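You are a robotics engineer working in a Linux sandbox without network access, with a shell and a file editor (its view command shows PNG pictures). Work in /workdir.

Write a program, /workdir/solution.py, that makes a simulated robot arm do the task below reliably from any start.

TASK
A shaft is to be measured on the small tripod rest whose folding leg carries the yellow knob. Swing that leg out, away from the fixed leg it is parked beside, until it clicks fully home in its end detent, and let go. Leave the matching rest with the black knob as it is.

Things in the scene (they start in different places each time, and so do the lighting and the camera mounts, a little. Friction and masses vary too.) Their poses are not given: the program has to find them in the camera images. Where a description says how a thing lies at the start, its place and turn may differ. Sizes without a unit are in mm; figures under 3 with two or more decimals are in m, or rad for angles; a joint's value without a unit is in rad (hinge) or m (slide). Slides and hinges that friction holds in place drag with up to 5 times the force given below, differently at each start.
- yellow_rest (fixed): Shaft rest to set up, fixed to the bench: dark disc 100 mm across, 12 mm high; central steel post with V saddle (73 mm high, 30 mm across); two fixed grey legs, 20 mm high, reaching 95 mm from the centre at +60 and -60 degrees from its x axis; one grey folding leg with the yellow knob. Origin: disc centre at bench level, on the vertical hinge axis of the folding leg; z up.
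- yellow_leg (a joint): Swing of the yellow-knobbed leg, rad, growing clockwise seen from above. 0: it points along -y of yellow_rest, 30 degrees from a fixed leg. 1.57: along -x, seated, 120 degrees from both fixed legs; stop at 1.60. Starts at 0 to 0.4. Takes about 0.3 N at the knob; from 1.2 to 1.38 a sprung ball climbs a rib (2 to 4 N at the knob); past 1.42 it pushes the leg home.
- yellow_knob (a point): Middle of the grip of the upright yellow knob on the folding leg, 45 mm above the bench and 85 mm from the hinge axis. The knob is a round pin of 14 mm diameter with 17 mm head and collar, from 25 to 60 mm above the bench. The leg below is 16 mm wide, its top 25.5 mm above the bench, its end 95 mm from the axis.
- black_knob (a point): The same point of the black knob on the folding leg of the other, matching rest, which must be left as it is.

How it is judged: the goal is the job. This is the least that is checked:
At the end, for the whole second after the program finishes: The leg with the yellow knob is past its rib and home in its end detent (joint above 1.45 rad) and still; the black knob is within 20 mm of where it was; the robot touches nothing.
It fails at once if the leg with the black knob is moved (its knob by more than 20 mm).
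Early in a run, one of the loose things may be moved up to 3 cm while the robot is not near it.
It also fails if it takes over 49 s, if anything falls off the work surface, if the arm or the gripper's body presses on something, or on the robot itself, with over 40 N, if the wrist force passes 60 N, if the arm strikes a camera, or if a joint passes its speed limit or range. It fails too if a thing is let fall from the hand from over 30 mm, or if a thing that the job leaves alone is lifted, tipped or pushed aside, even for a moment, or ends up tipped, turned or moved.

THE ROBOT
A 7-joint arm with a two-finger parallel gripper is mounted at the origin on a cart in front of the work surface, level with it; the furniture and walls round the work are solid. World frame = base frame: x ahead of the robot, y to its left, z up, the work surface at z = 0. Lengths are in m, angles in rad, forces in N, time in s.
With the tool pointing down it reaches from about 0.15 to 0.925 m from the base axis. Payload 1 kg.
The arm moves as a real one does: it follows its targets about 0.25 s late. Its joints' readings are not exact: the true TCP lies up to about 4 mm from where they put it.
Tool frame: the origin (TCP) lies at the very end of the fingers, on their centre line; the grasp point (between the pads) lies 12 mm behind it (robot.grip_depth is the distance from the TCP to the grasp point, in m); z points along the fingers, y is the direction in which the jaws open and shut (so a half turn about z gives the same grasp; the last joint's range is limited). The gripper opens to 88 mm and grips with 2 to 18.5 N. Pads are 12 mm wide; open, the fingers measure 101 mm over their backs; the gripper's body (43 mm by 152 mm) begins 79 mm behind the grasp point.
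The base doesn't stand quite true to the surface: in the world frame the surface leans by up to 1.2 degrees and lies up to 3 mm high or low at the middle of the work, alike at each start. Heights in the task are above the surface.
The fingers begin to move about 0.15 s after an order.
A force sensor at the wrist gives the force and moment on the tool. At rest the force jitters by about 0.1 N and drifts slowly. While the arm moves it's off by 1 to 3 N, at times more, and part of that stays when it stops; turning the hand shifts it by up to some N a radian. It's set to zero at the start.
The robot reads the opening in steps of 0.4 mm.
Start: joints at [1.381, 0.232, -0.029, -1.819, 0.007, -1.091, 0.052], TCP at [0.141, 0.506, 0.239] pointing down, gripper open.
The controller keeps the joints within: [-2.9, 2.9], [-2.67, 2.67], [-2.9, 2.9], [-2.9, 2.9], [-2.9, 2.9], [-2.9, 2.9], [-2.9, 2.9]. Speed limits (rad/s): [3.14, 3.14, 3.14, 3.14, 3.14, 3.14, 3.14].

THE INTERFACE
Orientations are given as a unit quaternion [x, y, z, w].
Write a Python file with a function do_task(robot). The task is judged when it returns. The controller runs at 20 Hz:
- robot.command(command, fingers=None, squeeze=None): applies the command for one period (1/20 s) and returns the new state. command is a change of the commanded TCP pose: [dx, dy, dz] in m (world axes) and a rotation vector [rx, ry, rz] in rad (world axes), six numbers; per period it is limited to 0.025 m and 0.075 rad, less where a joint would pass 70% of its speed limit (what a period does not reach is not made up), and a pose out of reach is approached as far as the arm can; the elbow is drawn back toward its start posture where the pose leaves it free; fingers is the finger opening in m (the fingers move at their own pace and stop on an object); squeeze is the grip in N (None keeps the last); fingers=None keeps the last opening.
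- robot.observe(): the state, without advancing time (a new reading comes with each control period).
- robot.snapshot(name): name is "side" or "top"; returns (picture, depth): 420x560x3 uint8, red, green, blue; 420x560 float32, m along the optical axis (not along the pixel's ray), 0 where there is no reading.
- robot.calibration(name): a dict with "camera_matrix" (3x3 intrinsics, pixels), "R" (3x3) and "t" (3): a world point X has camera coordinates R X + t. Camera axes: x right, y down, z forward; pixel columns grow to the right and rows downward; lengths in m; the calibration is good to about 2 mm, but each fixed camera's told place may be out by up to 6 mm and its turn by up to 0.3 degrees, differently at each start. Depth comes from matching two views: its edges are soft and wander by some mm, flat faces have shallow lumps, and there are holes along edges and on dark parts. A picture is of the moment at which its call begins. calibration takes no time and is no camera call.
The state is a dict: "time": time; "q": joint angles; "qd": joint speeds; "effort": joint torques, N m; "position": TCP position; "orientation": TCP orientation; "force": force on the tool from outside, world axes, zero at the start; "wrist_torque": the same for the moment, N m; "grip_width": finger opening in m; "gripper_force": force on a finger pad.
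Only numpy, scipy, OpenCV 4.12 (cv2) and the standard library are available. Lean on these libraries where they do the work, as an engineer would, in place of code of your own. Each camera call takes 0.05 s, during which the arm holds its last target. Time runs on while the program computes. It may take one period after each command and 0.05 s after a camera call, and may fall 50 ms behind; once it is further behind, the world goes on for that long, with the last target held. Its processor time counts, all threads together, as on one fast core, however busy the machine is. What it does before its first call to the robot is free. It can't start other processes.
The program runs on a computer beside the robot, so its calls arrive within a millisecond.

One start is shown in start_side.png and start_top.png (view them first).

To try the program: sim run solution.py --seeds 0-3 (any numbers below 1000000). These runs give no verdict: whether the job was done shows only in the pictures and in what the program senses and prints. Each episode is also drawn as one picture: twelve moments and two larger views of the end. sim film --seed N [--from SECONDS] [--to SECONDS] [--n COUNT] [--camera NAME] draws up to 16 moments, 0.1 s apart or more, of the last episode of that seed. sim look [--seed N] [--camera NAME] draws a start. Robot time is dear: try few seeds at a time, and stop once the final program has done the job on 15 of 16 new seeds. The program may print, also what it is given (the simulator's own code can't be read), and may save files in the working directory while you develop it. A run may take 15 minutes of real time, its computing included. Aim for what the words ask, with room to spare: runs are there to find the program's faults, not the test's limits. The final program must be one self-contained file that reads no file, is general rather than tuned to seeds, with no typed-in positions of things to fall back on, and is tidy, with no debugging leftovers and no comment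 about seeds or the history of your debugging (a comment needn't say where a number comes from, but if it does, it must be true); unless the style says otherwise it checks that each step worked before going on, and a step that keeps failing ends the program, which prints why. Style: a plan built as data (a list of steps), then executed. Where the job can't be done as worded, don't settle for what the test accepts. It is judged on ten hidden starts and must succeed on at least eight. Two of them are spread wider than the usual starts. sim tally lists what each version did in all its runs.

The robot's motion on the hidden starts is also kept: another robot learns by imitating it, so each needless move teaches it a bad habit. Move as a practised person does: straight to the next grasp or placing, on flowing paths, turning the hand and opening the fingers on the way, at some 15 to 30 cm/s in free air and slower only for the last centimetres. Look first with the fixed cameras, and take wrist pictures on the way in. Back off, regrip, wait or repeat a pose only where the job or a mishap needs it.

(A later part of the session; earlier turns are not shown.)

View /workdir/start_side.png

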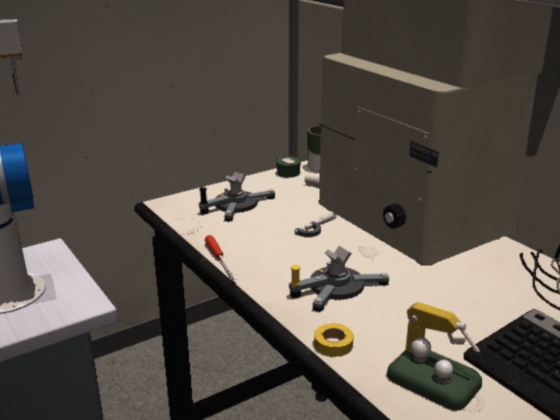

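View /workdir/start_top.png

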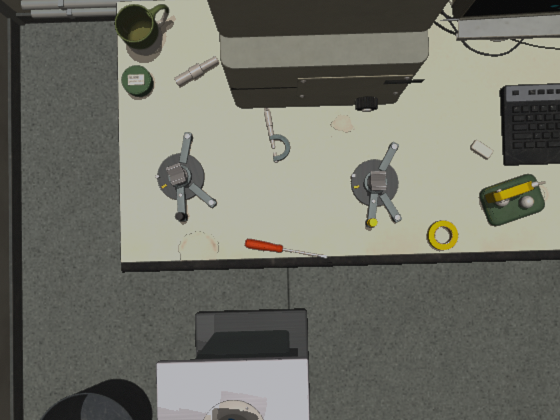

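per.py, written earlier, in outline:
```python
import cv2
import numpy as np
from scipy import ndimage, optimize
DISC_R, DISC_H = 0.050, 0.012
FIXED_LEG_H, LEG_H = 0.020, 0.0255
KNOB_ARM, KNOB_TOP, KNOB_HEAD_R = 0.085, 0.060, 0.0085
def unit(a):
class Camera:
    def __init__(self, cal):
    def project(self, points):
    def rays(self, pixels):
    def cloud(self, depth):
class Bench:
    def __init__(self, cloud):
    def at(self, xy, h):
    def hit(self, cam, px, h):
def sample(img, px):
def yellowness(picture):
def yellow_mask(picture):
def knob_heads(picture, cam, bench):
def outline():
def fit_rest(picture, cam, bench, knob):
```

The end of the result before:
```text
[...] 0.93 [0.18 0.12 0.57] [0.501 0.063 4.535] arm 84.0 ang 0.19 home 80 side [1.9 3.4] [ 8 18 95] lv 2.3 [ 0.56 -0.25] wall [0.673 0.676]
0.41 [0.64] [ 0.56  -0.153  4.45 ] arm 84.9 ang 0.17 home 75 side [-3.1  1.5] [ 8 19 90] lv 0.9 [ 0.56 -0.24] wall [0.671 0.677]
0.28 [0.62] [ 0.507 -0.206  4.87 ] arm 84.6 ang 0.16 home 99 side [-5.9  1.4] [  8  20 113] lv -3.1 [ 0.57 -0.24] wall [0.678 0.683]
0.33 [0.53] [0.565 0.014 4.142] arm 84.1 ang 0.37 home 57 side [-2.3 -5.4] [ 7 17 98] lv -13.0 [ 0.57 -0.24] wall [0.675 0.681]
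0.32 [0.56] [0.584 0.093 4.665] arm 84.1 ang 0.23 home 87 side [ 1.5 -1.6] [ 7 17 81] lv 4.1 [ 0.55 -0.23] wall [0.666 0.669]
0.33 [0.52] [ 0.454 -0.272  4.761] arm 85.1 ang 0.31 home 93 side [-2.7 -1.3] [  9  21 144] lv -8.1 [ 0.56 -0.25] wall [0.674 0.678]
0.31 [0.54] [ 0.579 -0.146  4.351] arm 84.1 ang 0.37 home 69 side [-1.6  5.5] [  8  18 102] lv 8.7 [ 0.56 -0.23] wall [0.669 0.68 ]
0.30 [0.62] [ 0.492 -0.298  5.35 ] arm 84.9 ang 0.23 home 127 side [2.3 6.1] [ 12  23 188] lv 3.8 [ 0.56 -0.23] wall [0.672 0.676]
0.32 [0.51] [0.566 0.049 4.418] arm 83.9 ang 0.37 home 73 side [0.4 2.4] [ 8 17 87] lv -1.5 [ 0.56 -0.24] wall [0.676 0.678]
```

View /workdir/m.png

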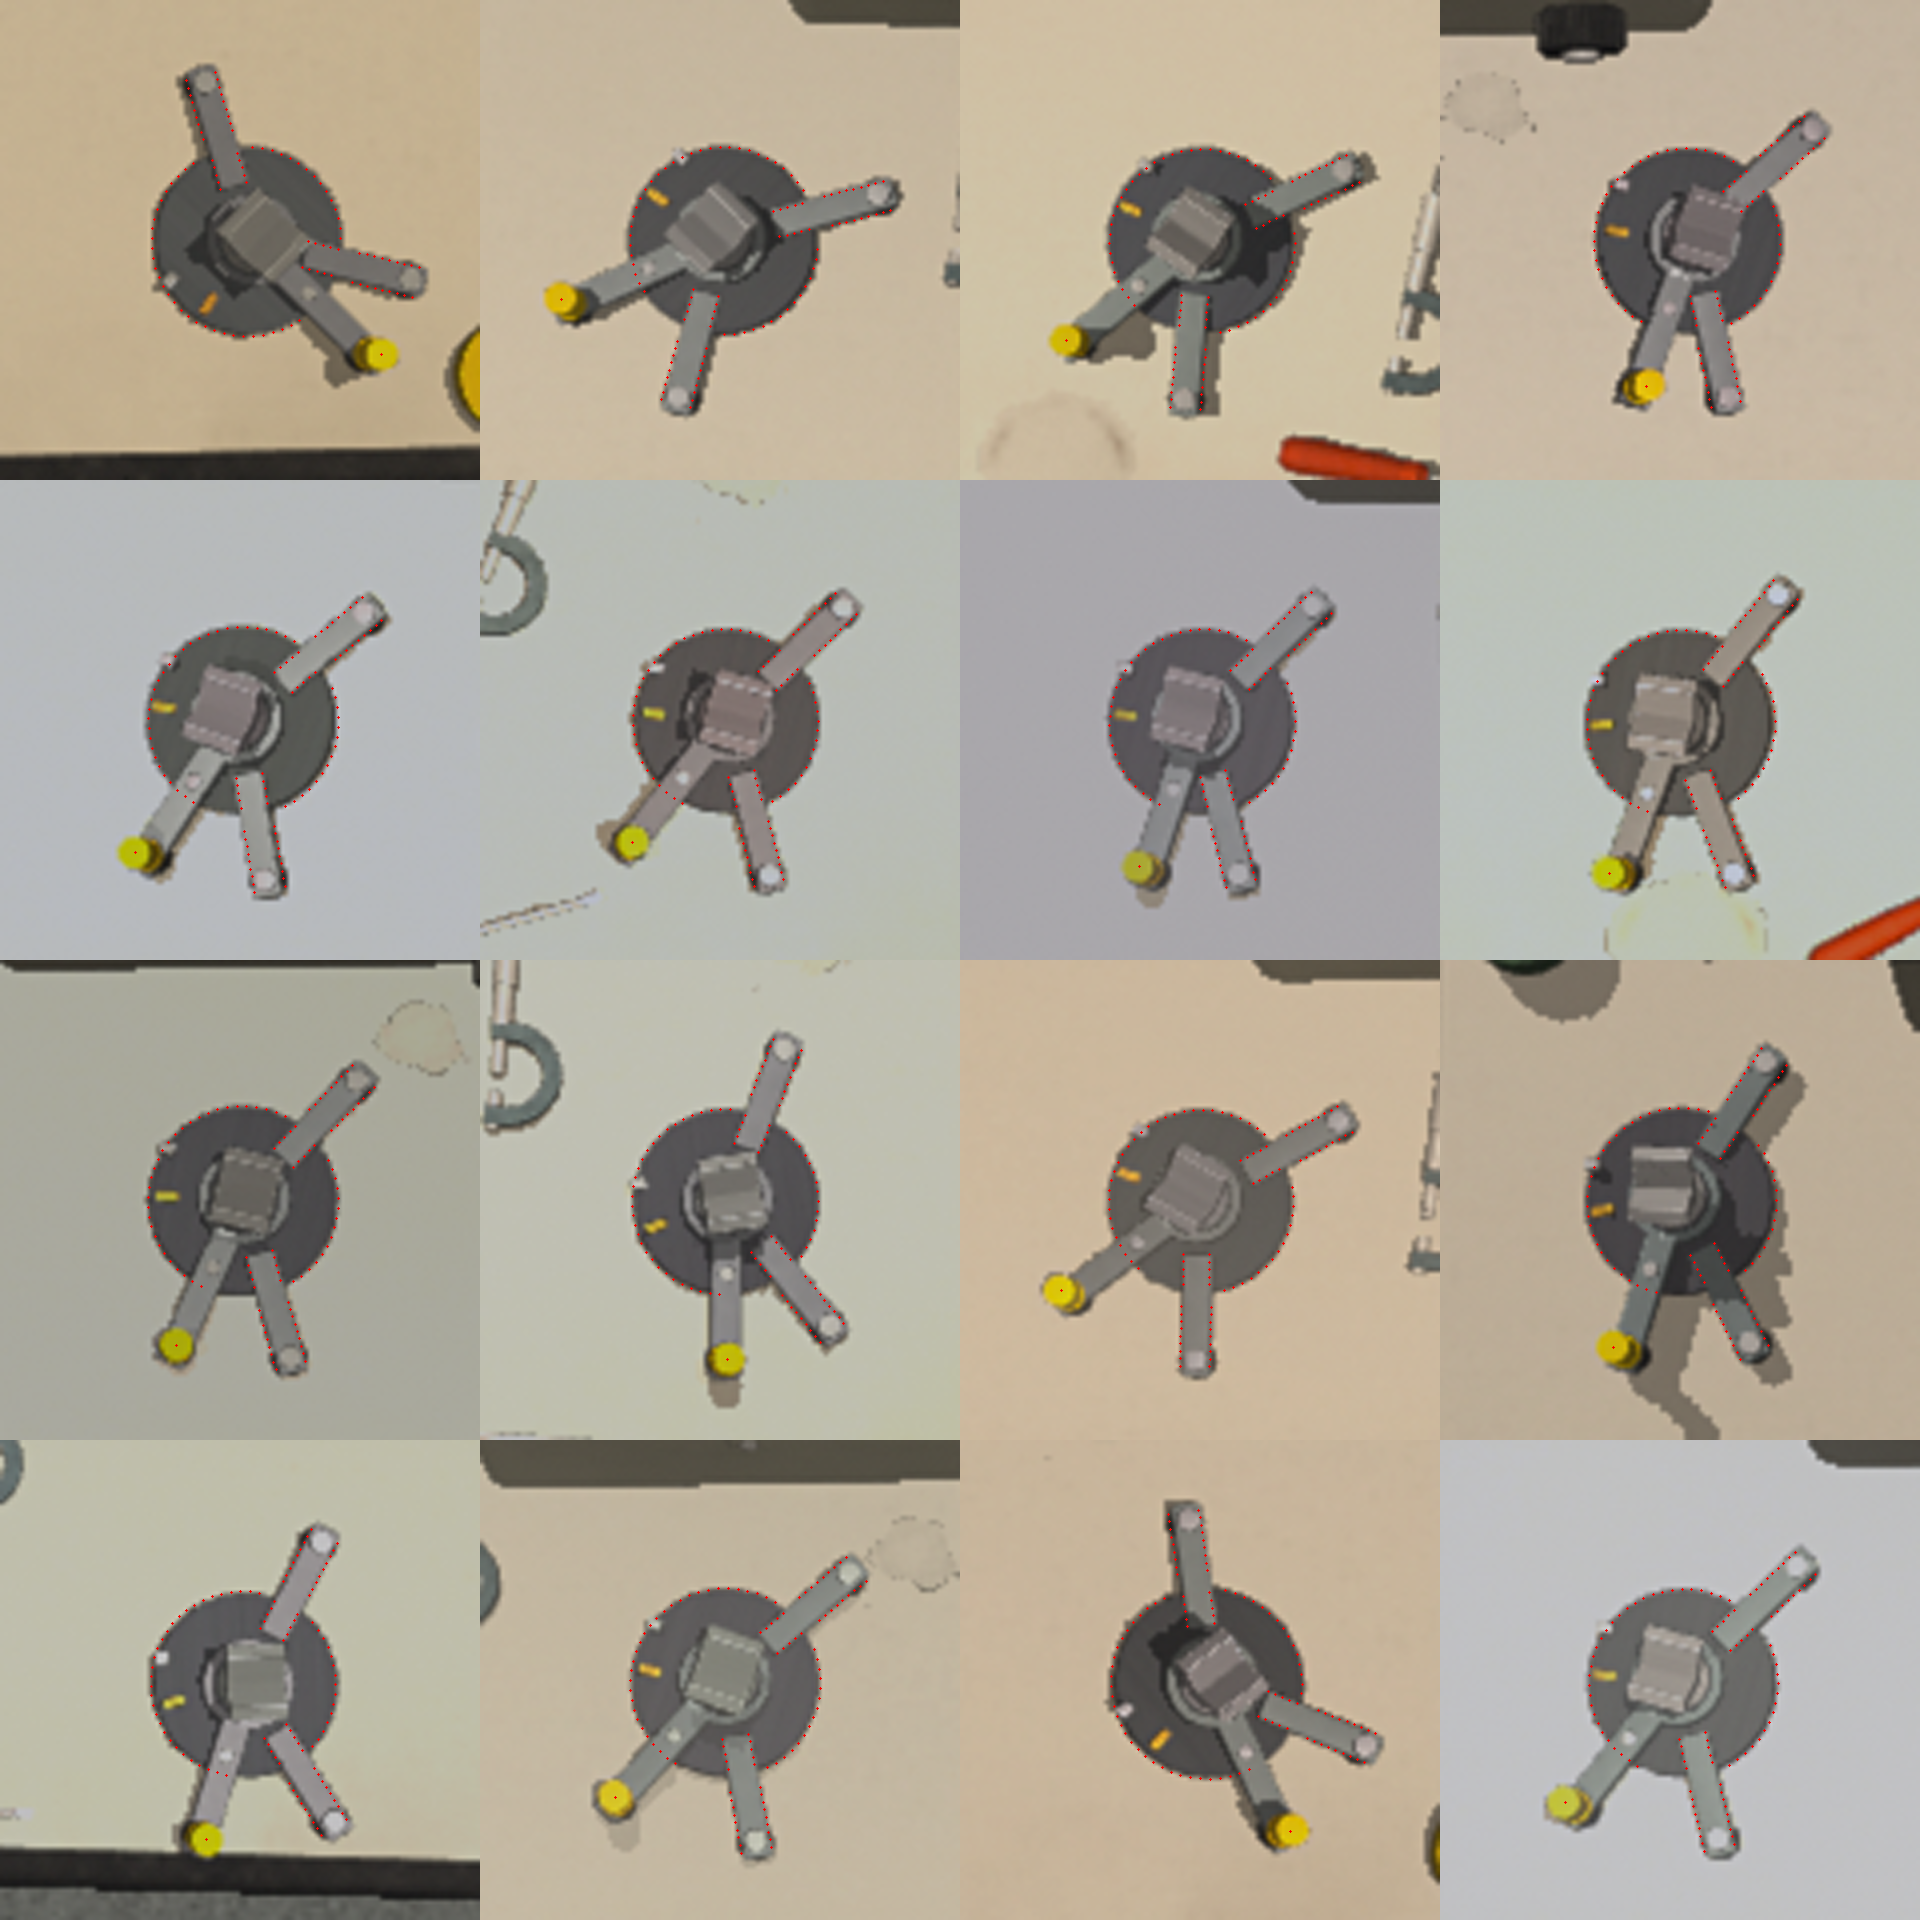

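```bash
cd /workdir; mkdir -p d2; (cat per.py; cat <<'E'
import pickle
from scipy.spatial.transform import Rotation as Rot
def do_task(robot):
    cam=Camera(robot.calibration('top'));im,z=robot.snapshot('top');b=Bench(cam.cloud(z))
    r=[(fit_rest(im,cam,b,k),k) for k in knob_heads(im,cam,b)]
    (p,s),k=max(r,key=lambda x:x[0][1])
    d=dict(top_cal=robot.calibration('top'),side_cal=robot.calibration('side'),top0=(im,z),side0=robot.snapshot('side'),shots=[],log=[])
    st=robot.observe();P=st['position'].copy();R=Rot.from_quat(st['orientation'])
    def go(T,yaw,n,f):
        nonlocal P,R
        Rt=Rot.from_euler('z',yaw+np.pi/2)*Rot.from_euler('x',np.pi)
        dr=(Rt*R.inv()).as_rotvec();dp=T-P
        s=np.linspace(0,1,n+1);s=np.diff(3*s*s-2*s**3);acc=0
        for w in s:
            acc+=w;st=robot.command(np.r_[dp*w,dr*w],fingers=f);d['log'].append((P+dp*acc,st))
        P=T;R=Rt
        for _ in range(10):st=robot.command(np.zeros(6));d['log'].append((P,st))
        d['shots'].append((robot.observe(),robot.snapshot('top'),robot.snapshot('side')))
        print(T.round(4),st['position'].round(4),st['q'].round(2),st['force'].round(2),st['grip_width'])
    go(np.array([.42,.30,.16]),0,40,.044)
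    go(np.array([.46,.15,.14]),0,20,.044)
    go(np.array([.46,.0,.13]),0,20,.044)
    go(np.r_[k,.09],0,30,.044)
    pickle.dump(d,open(f'd2/{int(p[0]*1e4)}.pkl','wb'))
E
) > g2.py; sim run g2.py --seeds 0-1
cat > v4.py <<'E'
from per import *
import pickle,glob,os
rows=[]
for f in sorted(glob.glob('d2/*'),key=os.path.getmtime):
    d=pickle.load(open(f,'rb'))
    for j,n in ((1,'top'),(2,'side')):
        cam=Camera(d[n+'_cal']);row=[]
        for s in d['shots']:
            x=cam.project(s[0]['position']);u,v=x.astype(int)
            im=cv2.copyMakeBorder(s[j][0][...,::-1],200,200,200,200,0)
            du,dv=(100,80) if j==1 else (80,130)
            o=cv2.resize(im[v+200-dv:v+360-dv,u+200-du:u+360-du],None,fx=3,fy=3,interpolation=cv2.INTER_CUBIC)
            cv2.circle(o,tuple(((x-[u-du,v-dv]+.5)*3).astype(int)),2,(0,0,255),-1);row.append(o)
        rows.append(np.hstack(row))
cv2.imwrite('m.png',np.vstack(rows))
E
python3 v4.py; ls pics
```

View /workdir/m.png

```text
seed 0: ran (9.3 s)
  peaks (forces smoothed over 0.04 s; joint_speed as a share of its limit): {'wrist_N': 0.3, 'joint_speed': 0.24}
  printed:
    [0.42 0.3  0.16] [0.4196 0.3003 0.1606] [ 0.79  0.32 -0.13 -1.91  0.05 -0.91 -0.94] [-0.63  0.   -0.05] 0.044
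    [0.46 0.15 0.14] [0.46   0.1504 0.1404] [ 0.51  0.3  -0.15 -2.    0.06 -0.85 -1.25] [-0.41  0.27  0.1 ] 0.044
    [0.46 0.   0.13] [4.600e-01 4.000e-04 1.302e-01] [ 0.22  0.28 -0.17 -2.06  0.06 -0.81 -1.56] [-0.35  0.25  0.01] 0.044
    [0.5352 0.0899 0.09  ] [0.5349 0.0905 0.0906] [ 0.27  0.44 -0.06 -1.92  0.04 -0.78 -1.38] [-0.47  0.29  0.19] 0.044
seed 1: ran (9.37 s, 0.07 s of it while the program computed)
  peaks (forces smoothed over 0.04 s; joint_speed as a share of its limit): {'wrist_N': 0.35, 'joint_speed': 0.25}
  printed:
    [0.42 0.3  0.16] [0.4196 0.3003 0.1606] [ 0.79  0.32 -0.13 -1.91  0.05 -0.91 -0.94] [0.16 0.41 0.23] 0.044
    [0.46 0.15 0.14] [0.46   0.1504 0.1404] [ 0.51  0.3  -0.15 -2.    0.06 -0.85 -1.25] [ 0.39  0.35 -0.01] 0.044
    [0.46 0.   0.13] [4.600e-01 4.000e-04 1.302e-01] [ 0.22  0.28 -0.17 -2.06  0.06 -0.81 -1.56] [0.4  0.36 0.08] 0.044
    [ 0.4095 -0.3635  0.09  ] [ 0.4098 -0.3622  0.0906] [-0.55  0.47 -0.15 -1.89  0.1  -0.79 -2.33] [0.54 0.39 0.16] 0.044
seed 0 drawn, picture: /workdir/pics/film_18_0.png
seed 1 drawn, picture: /workdir/pics/film_18_1.png
2 run
film_18_0.png
film_18_1.png
look_1.png
look_2.png
look_3.png
look_4.png
look_5.png
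look_6.png
```

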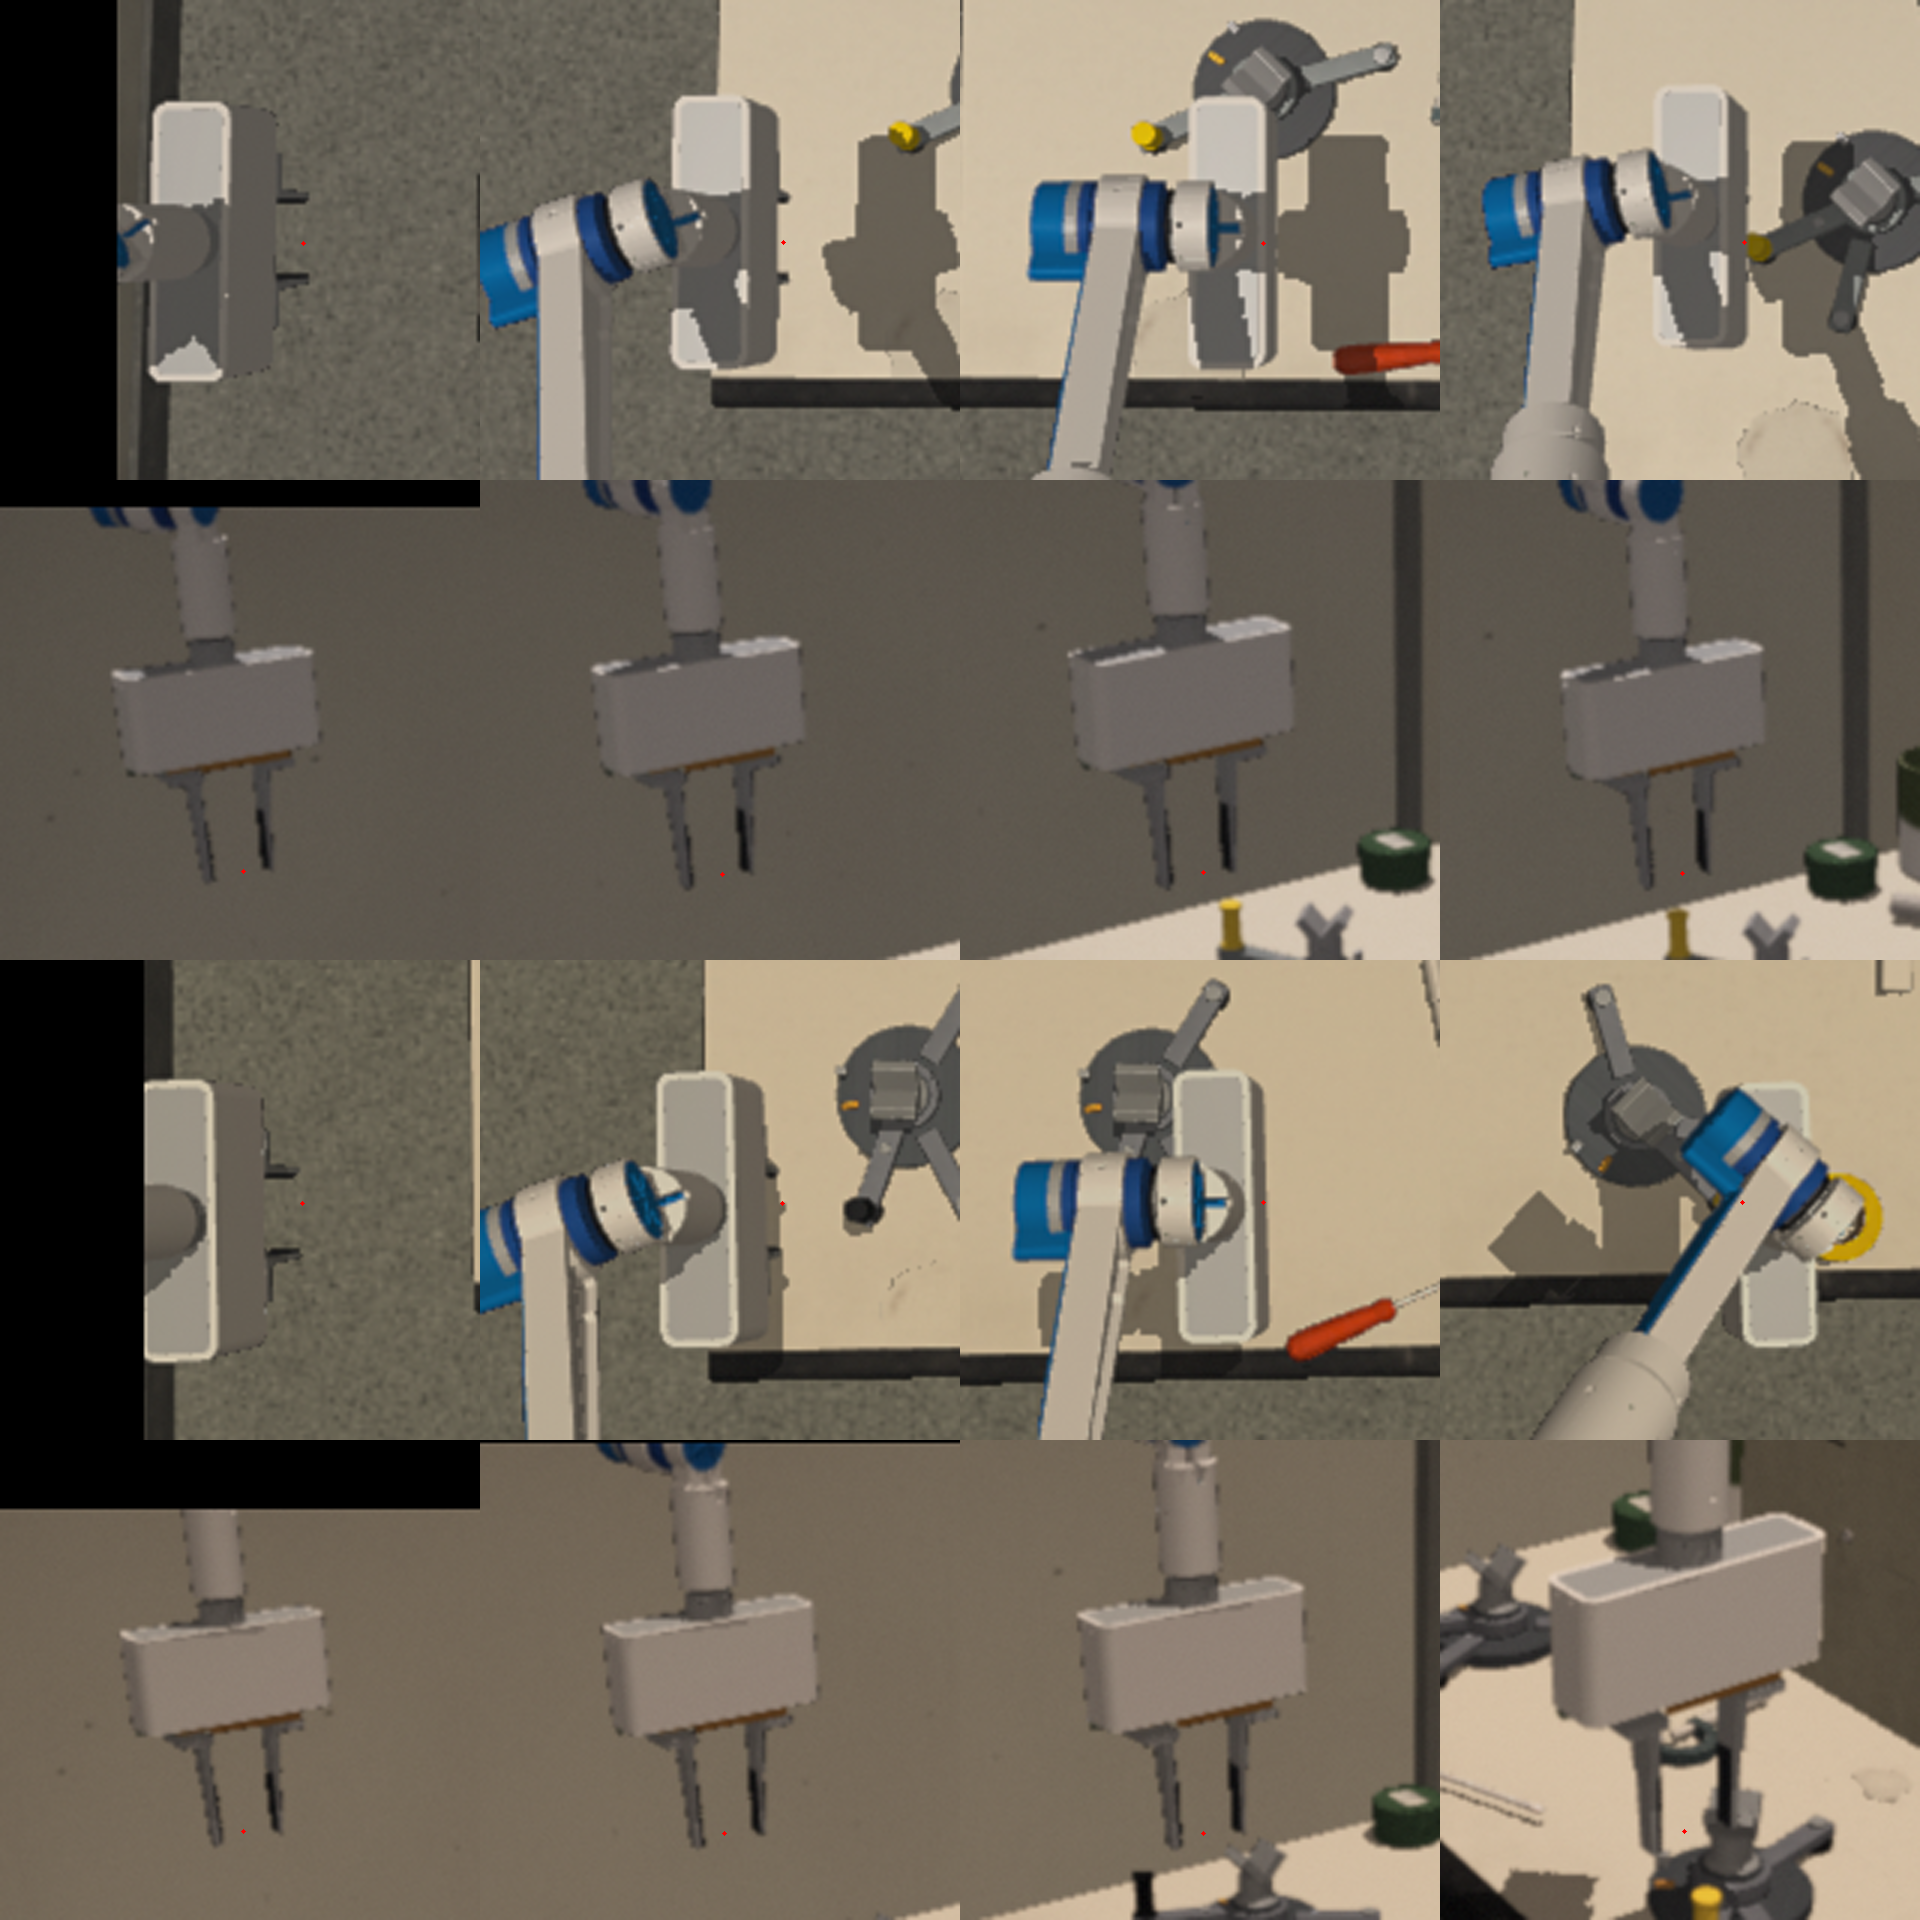

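```bash
cd /workdir; cat > v5.py <<'E'
from per import *
import pickle,glob,os
from scipy.spatial.transform import Rotation as Rot
def rim(hw,hl,h,rc=.008):
    rows=[]
    for s in(1,-1):
        for y in np.r_[np.linspace(.028,hl-rc,10),-np.linspace(.028,hl-rc,10)]:rows.append([s*hw,y,-h,s,0,0])
        for x in np.linspace(-hw+rc,hw-rc,14):rows.append([x,s*hl,-h,0,s,0])
    return np.array(rows)
def score(im,cam,st,m,offs,reach=.0011):
    R=Rot.from_quat(st['orientation']);p=st['position']+R.apply(m[:,:3]);n=R.apply(m[:,3:])*reach
    g=cv2.cvtColor(im,cv2.COLOR_RGB2GRAY).astype('f4')
    P=p+offs[:,None]
    a,b=sample(g,cam.project(P-n)),sample(g,cam.project(P+n))
    return np.tanh(abs(a-b)/25).mean(1)
gx=np.arange(-.016,.0161,.0005);offs=np.stack(list(np.meshgrid(gx,gx))+[np.zeros((len(gx),)*2)],-1).reshape(-1,3)
rows=[]
for f in sorted(glob.glob('d2/*'),key=os.path.getmtime):
    d=pickle.load(open(f,'rb'));cam=Camera(d['top_cal']);sc=Camera(d['side_cal'])
    for hw,hl in((.0215,.076),(.0205,.075),(.0225,.077),(.0205,.076),(.0215,.075)):
        o=[]
        for s in d['shots']:
            S=score(s[1][0],cam,s[0],rim(hw,hl,.165),offs);o.append((*(offs[S.argmax(),:2]*1e3).round(1),S.max().round(2)))
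        print(hw,hl,np.array(o).tolist())
    row=[]
    for s in d['shots'][2:]:
        st=s[0];R=Rot.from_quat(st['orientation']);x=sc.project(st['position']);u,v=x.astype(int)
        im=cv2.copyMakeBorder(s[2][0][...,::-1],200,200,200,200,0)
        o=cv2.resize(im[v+200-130:v+220,u+200-75:u+275],None,fx=6,fy=6,interpolation=cv2.INTER_CUBIC)
        pts=np.vstack([rim(.0215,.076,.165)[:,:3],rim(.0215,.076,.091)[:,:3],[[a,b,0] for a in(-.006,.006) for b in(-.022,.022)]])
        for q in sc.project(st['position']+R.apply(pts)):cv2.circle(o,tuple(((q-[u-75,v-130]+.5)*6).astype(int)),2,(0,0,255),-1)
        row.append(o)
    rows.append(np.hstack(row))
    print(np.array([np.r_[P,s['position']][[0,3,1,4]] for P,s in d['log'][10:50:3]]).round(4))
cv2.imwrite('m.png',np.vstack(rows))
E
python3 v5.py
```

View /workdir/m.png

```text
0.0215 0.076 [[3.5, 2.5, 0.8999999761581421], [3.5, 2.5, 0.8199999928474426], [3.5, 2.5, 0.8799999952316284], [3.0, 2.5, 0.6000000238418579]]
0.0205 0.075 [[3.5, 3.0, 0.8700000047683716], [3.5, 3.0, 0.7900000214576721], [3.5, 2.5, 0.8399999737739563], [0.5, -9.5, 0.6200000047683716]]
0.0225 0.077 [[4.0, 2.5, 0.7900000214576721], [3.5, 3.0, 0.7099999785423279], [3.5, 2.0, 0.8199999928474426], [3.5, 2.5, 0.5799999833106995]]
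0.0205 0.076 [[3.5, 3.0, 0.8799999952316284], [3.5, 3.0, 0.7900000214576721], [4.0, 2.5, 0.8600000143051147], [3.0, 2.5, 0.5600000023841858]]
0.0215 0.075 [[4.0, 2.5, 0.8999999761581421], [3.5, 2.5, 0.8100000023841858], [3.5, 2.5, 0.8600000143051147], [0.5, -8.5, 0.6299999952316284]]
[[0.193  0.1624 0.4676 0.4907]
 [0.2199 0.1817 0.4477 0.4768]
 [0.2496 0.2058 0.4258 0.4594]
 [0.2807 0.2336 0.4028 0.4392]
 [0.3118 0.2635 0.3799 0.4175]
 [0.3415 0.2942 0.3579 0.3949]
 [0.3684 0.3242 0.3381 0.3727]
 [0.391  0.3517 0.3214 0.3512]
 [0.408  0.3758 0.3088 0.3321]
 [0.418  0.3957 0.3015 0.317 ]
 [0.42   0.41   0.3    0.3055]
 [0.42   0.4167 0.3    0.3013]
 [0.42   0.4188 0.3    0.3005]
 [0.42   0.4196 0.3    0.3003]]
0.0215 0.076 [[-4.5, 7.5, 0.699999988079071], [-5.0, 7.5, 0.9300000071525574], [-5.0, 8.0, 0.8999999761581421], [-3.5, 9.0, 0.6800000071525574]]
0.0205 0.075 [[-5.0, 6.5, 0.699999988079071], [-4.5, 7.5, 0.9100000262260437], [-8.0, 8.0, 0.8700000047683716], [-3.0, 8.5, 0.6899999976158142]]
0.0225 0.077 [[-5.0, 9.0, 0.6800000071525574], [-5.0, 7.5, 0.8100000023841858], [-6.5, 8.0, 0.8299999833106995], [-3.0, 9.0, 0.550000011920929]]
0.0205 0.076 [[-4.5, 6.5, 0.699999988079071], [-5.0, 7.5, 0.9200000166893005], [-8.5, 8.0, 0.8700000047683716], [-3.5, 8.5, 0.6899999976158142]]
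0.0215 0.075 [[-5.0, 7.5, 0.699999988079071], [-4.5, 7.5, 0.9200000166893005], [-8.0, 8.0, 0.8999999761581421], [-3.0, 9.0, 0.6800000071525574]]
[[0.193  0.1624 0.4676 0.4907]
 [0.2199 0.1817 0.4477 0.4768]
 [0.2496 0.2058 0.4258 0.4594]
 [0.2807 0.2336 0.4028 0.4392]
 [0.3118 0.2635 0.3799 0.4175]
 [0.3415 0.2942 0.3579 0.3949]
 [0.3684 0.3242 0.3381 0.3727]
 [0.391  0.3517 0.3214 0.3512]
 [0.408  0.3758 0.3088 0.3321]
 [0.418  0.3957 0.3015 0.317 ]
 [0.42   0.41   0.3    0.3055]
 [0.42   0.4167 0.3    0.3013]
 [0.42   0.4188 0.3    0.3005]
 [0.42   0.4196 0.3    0.3003]]
```

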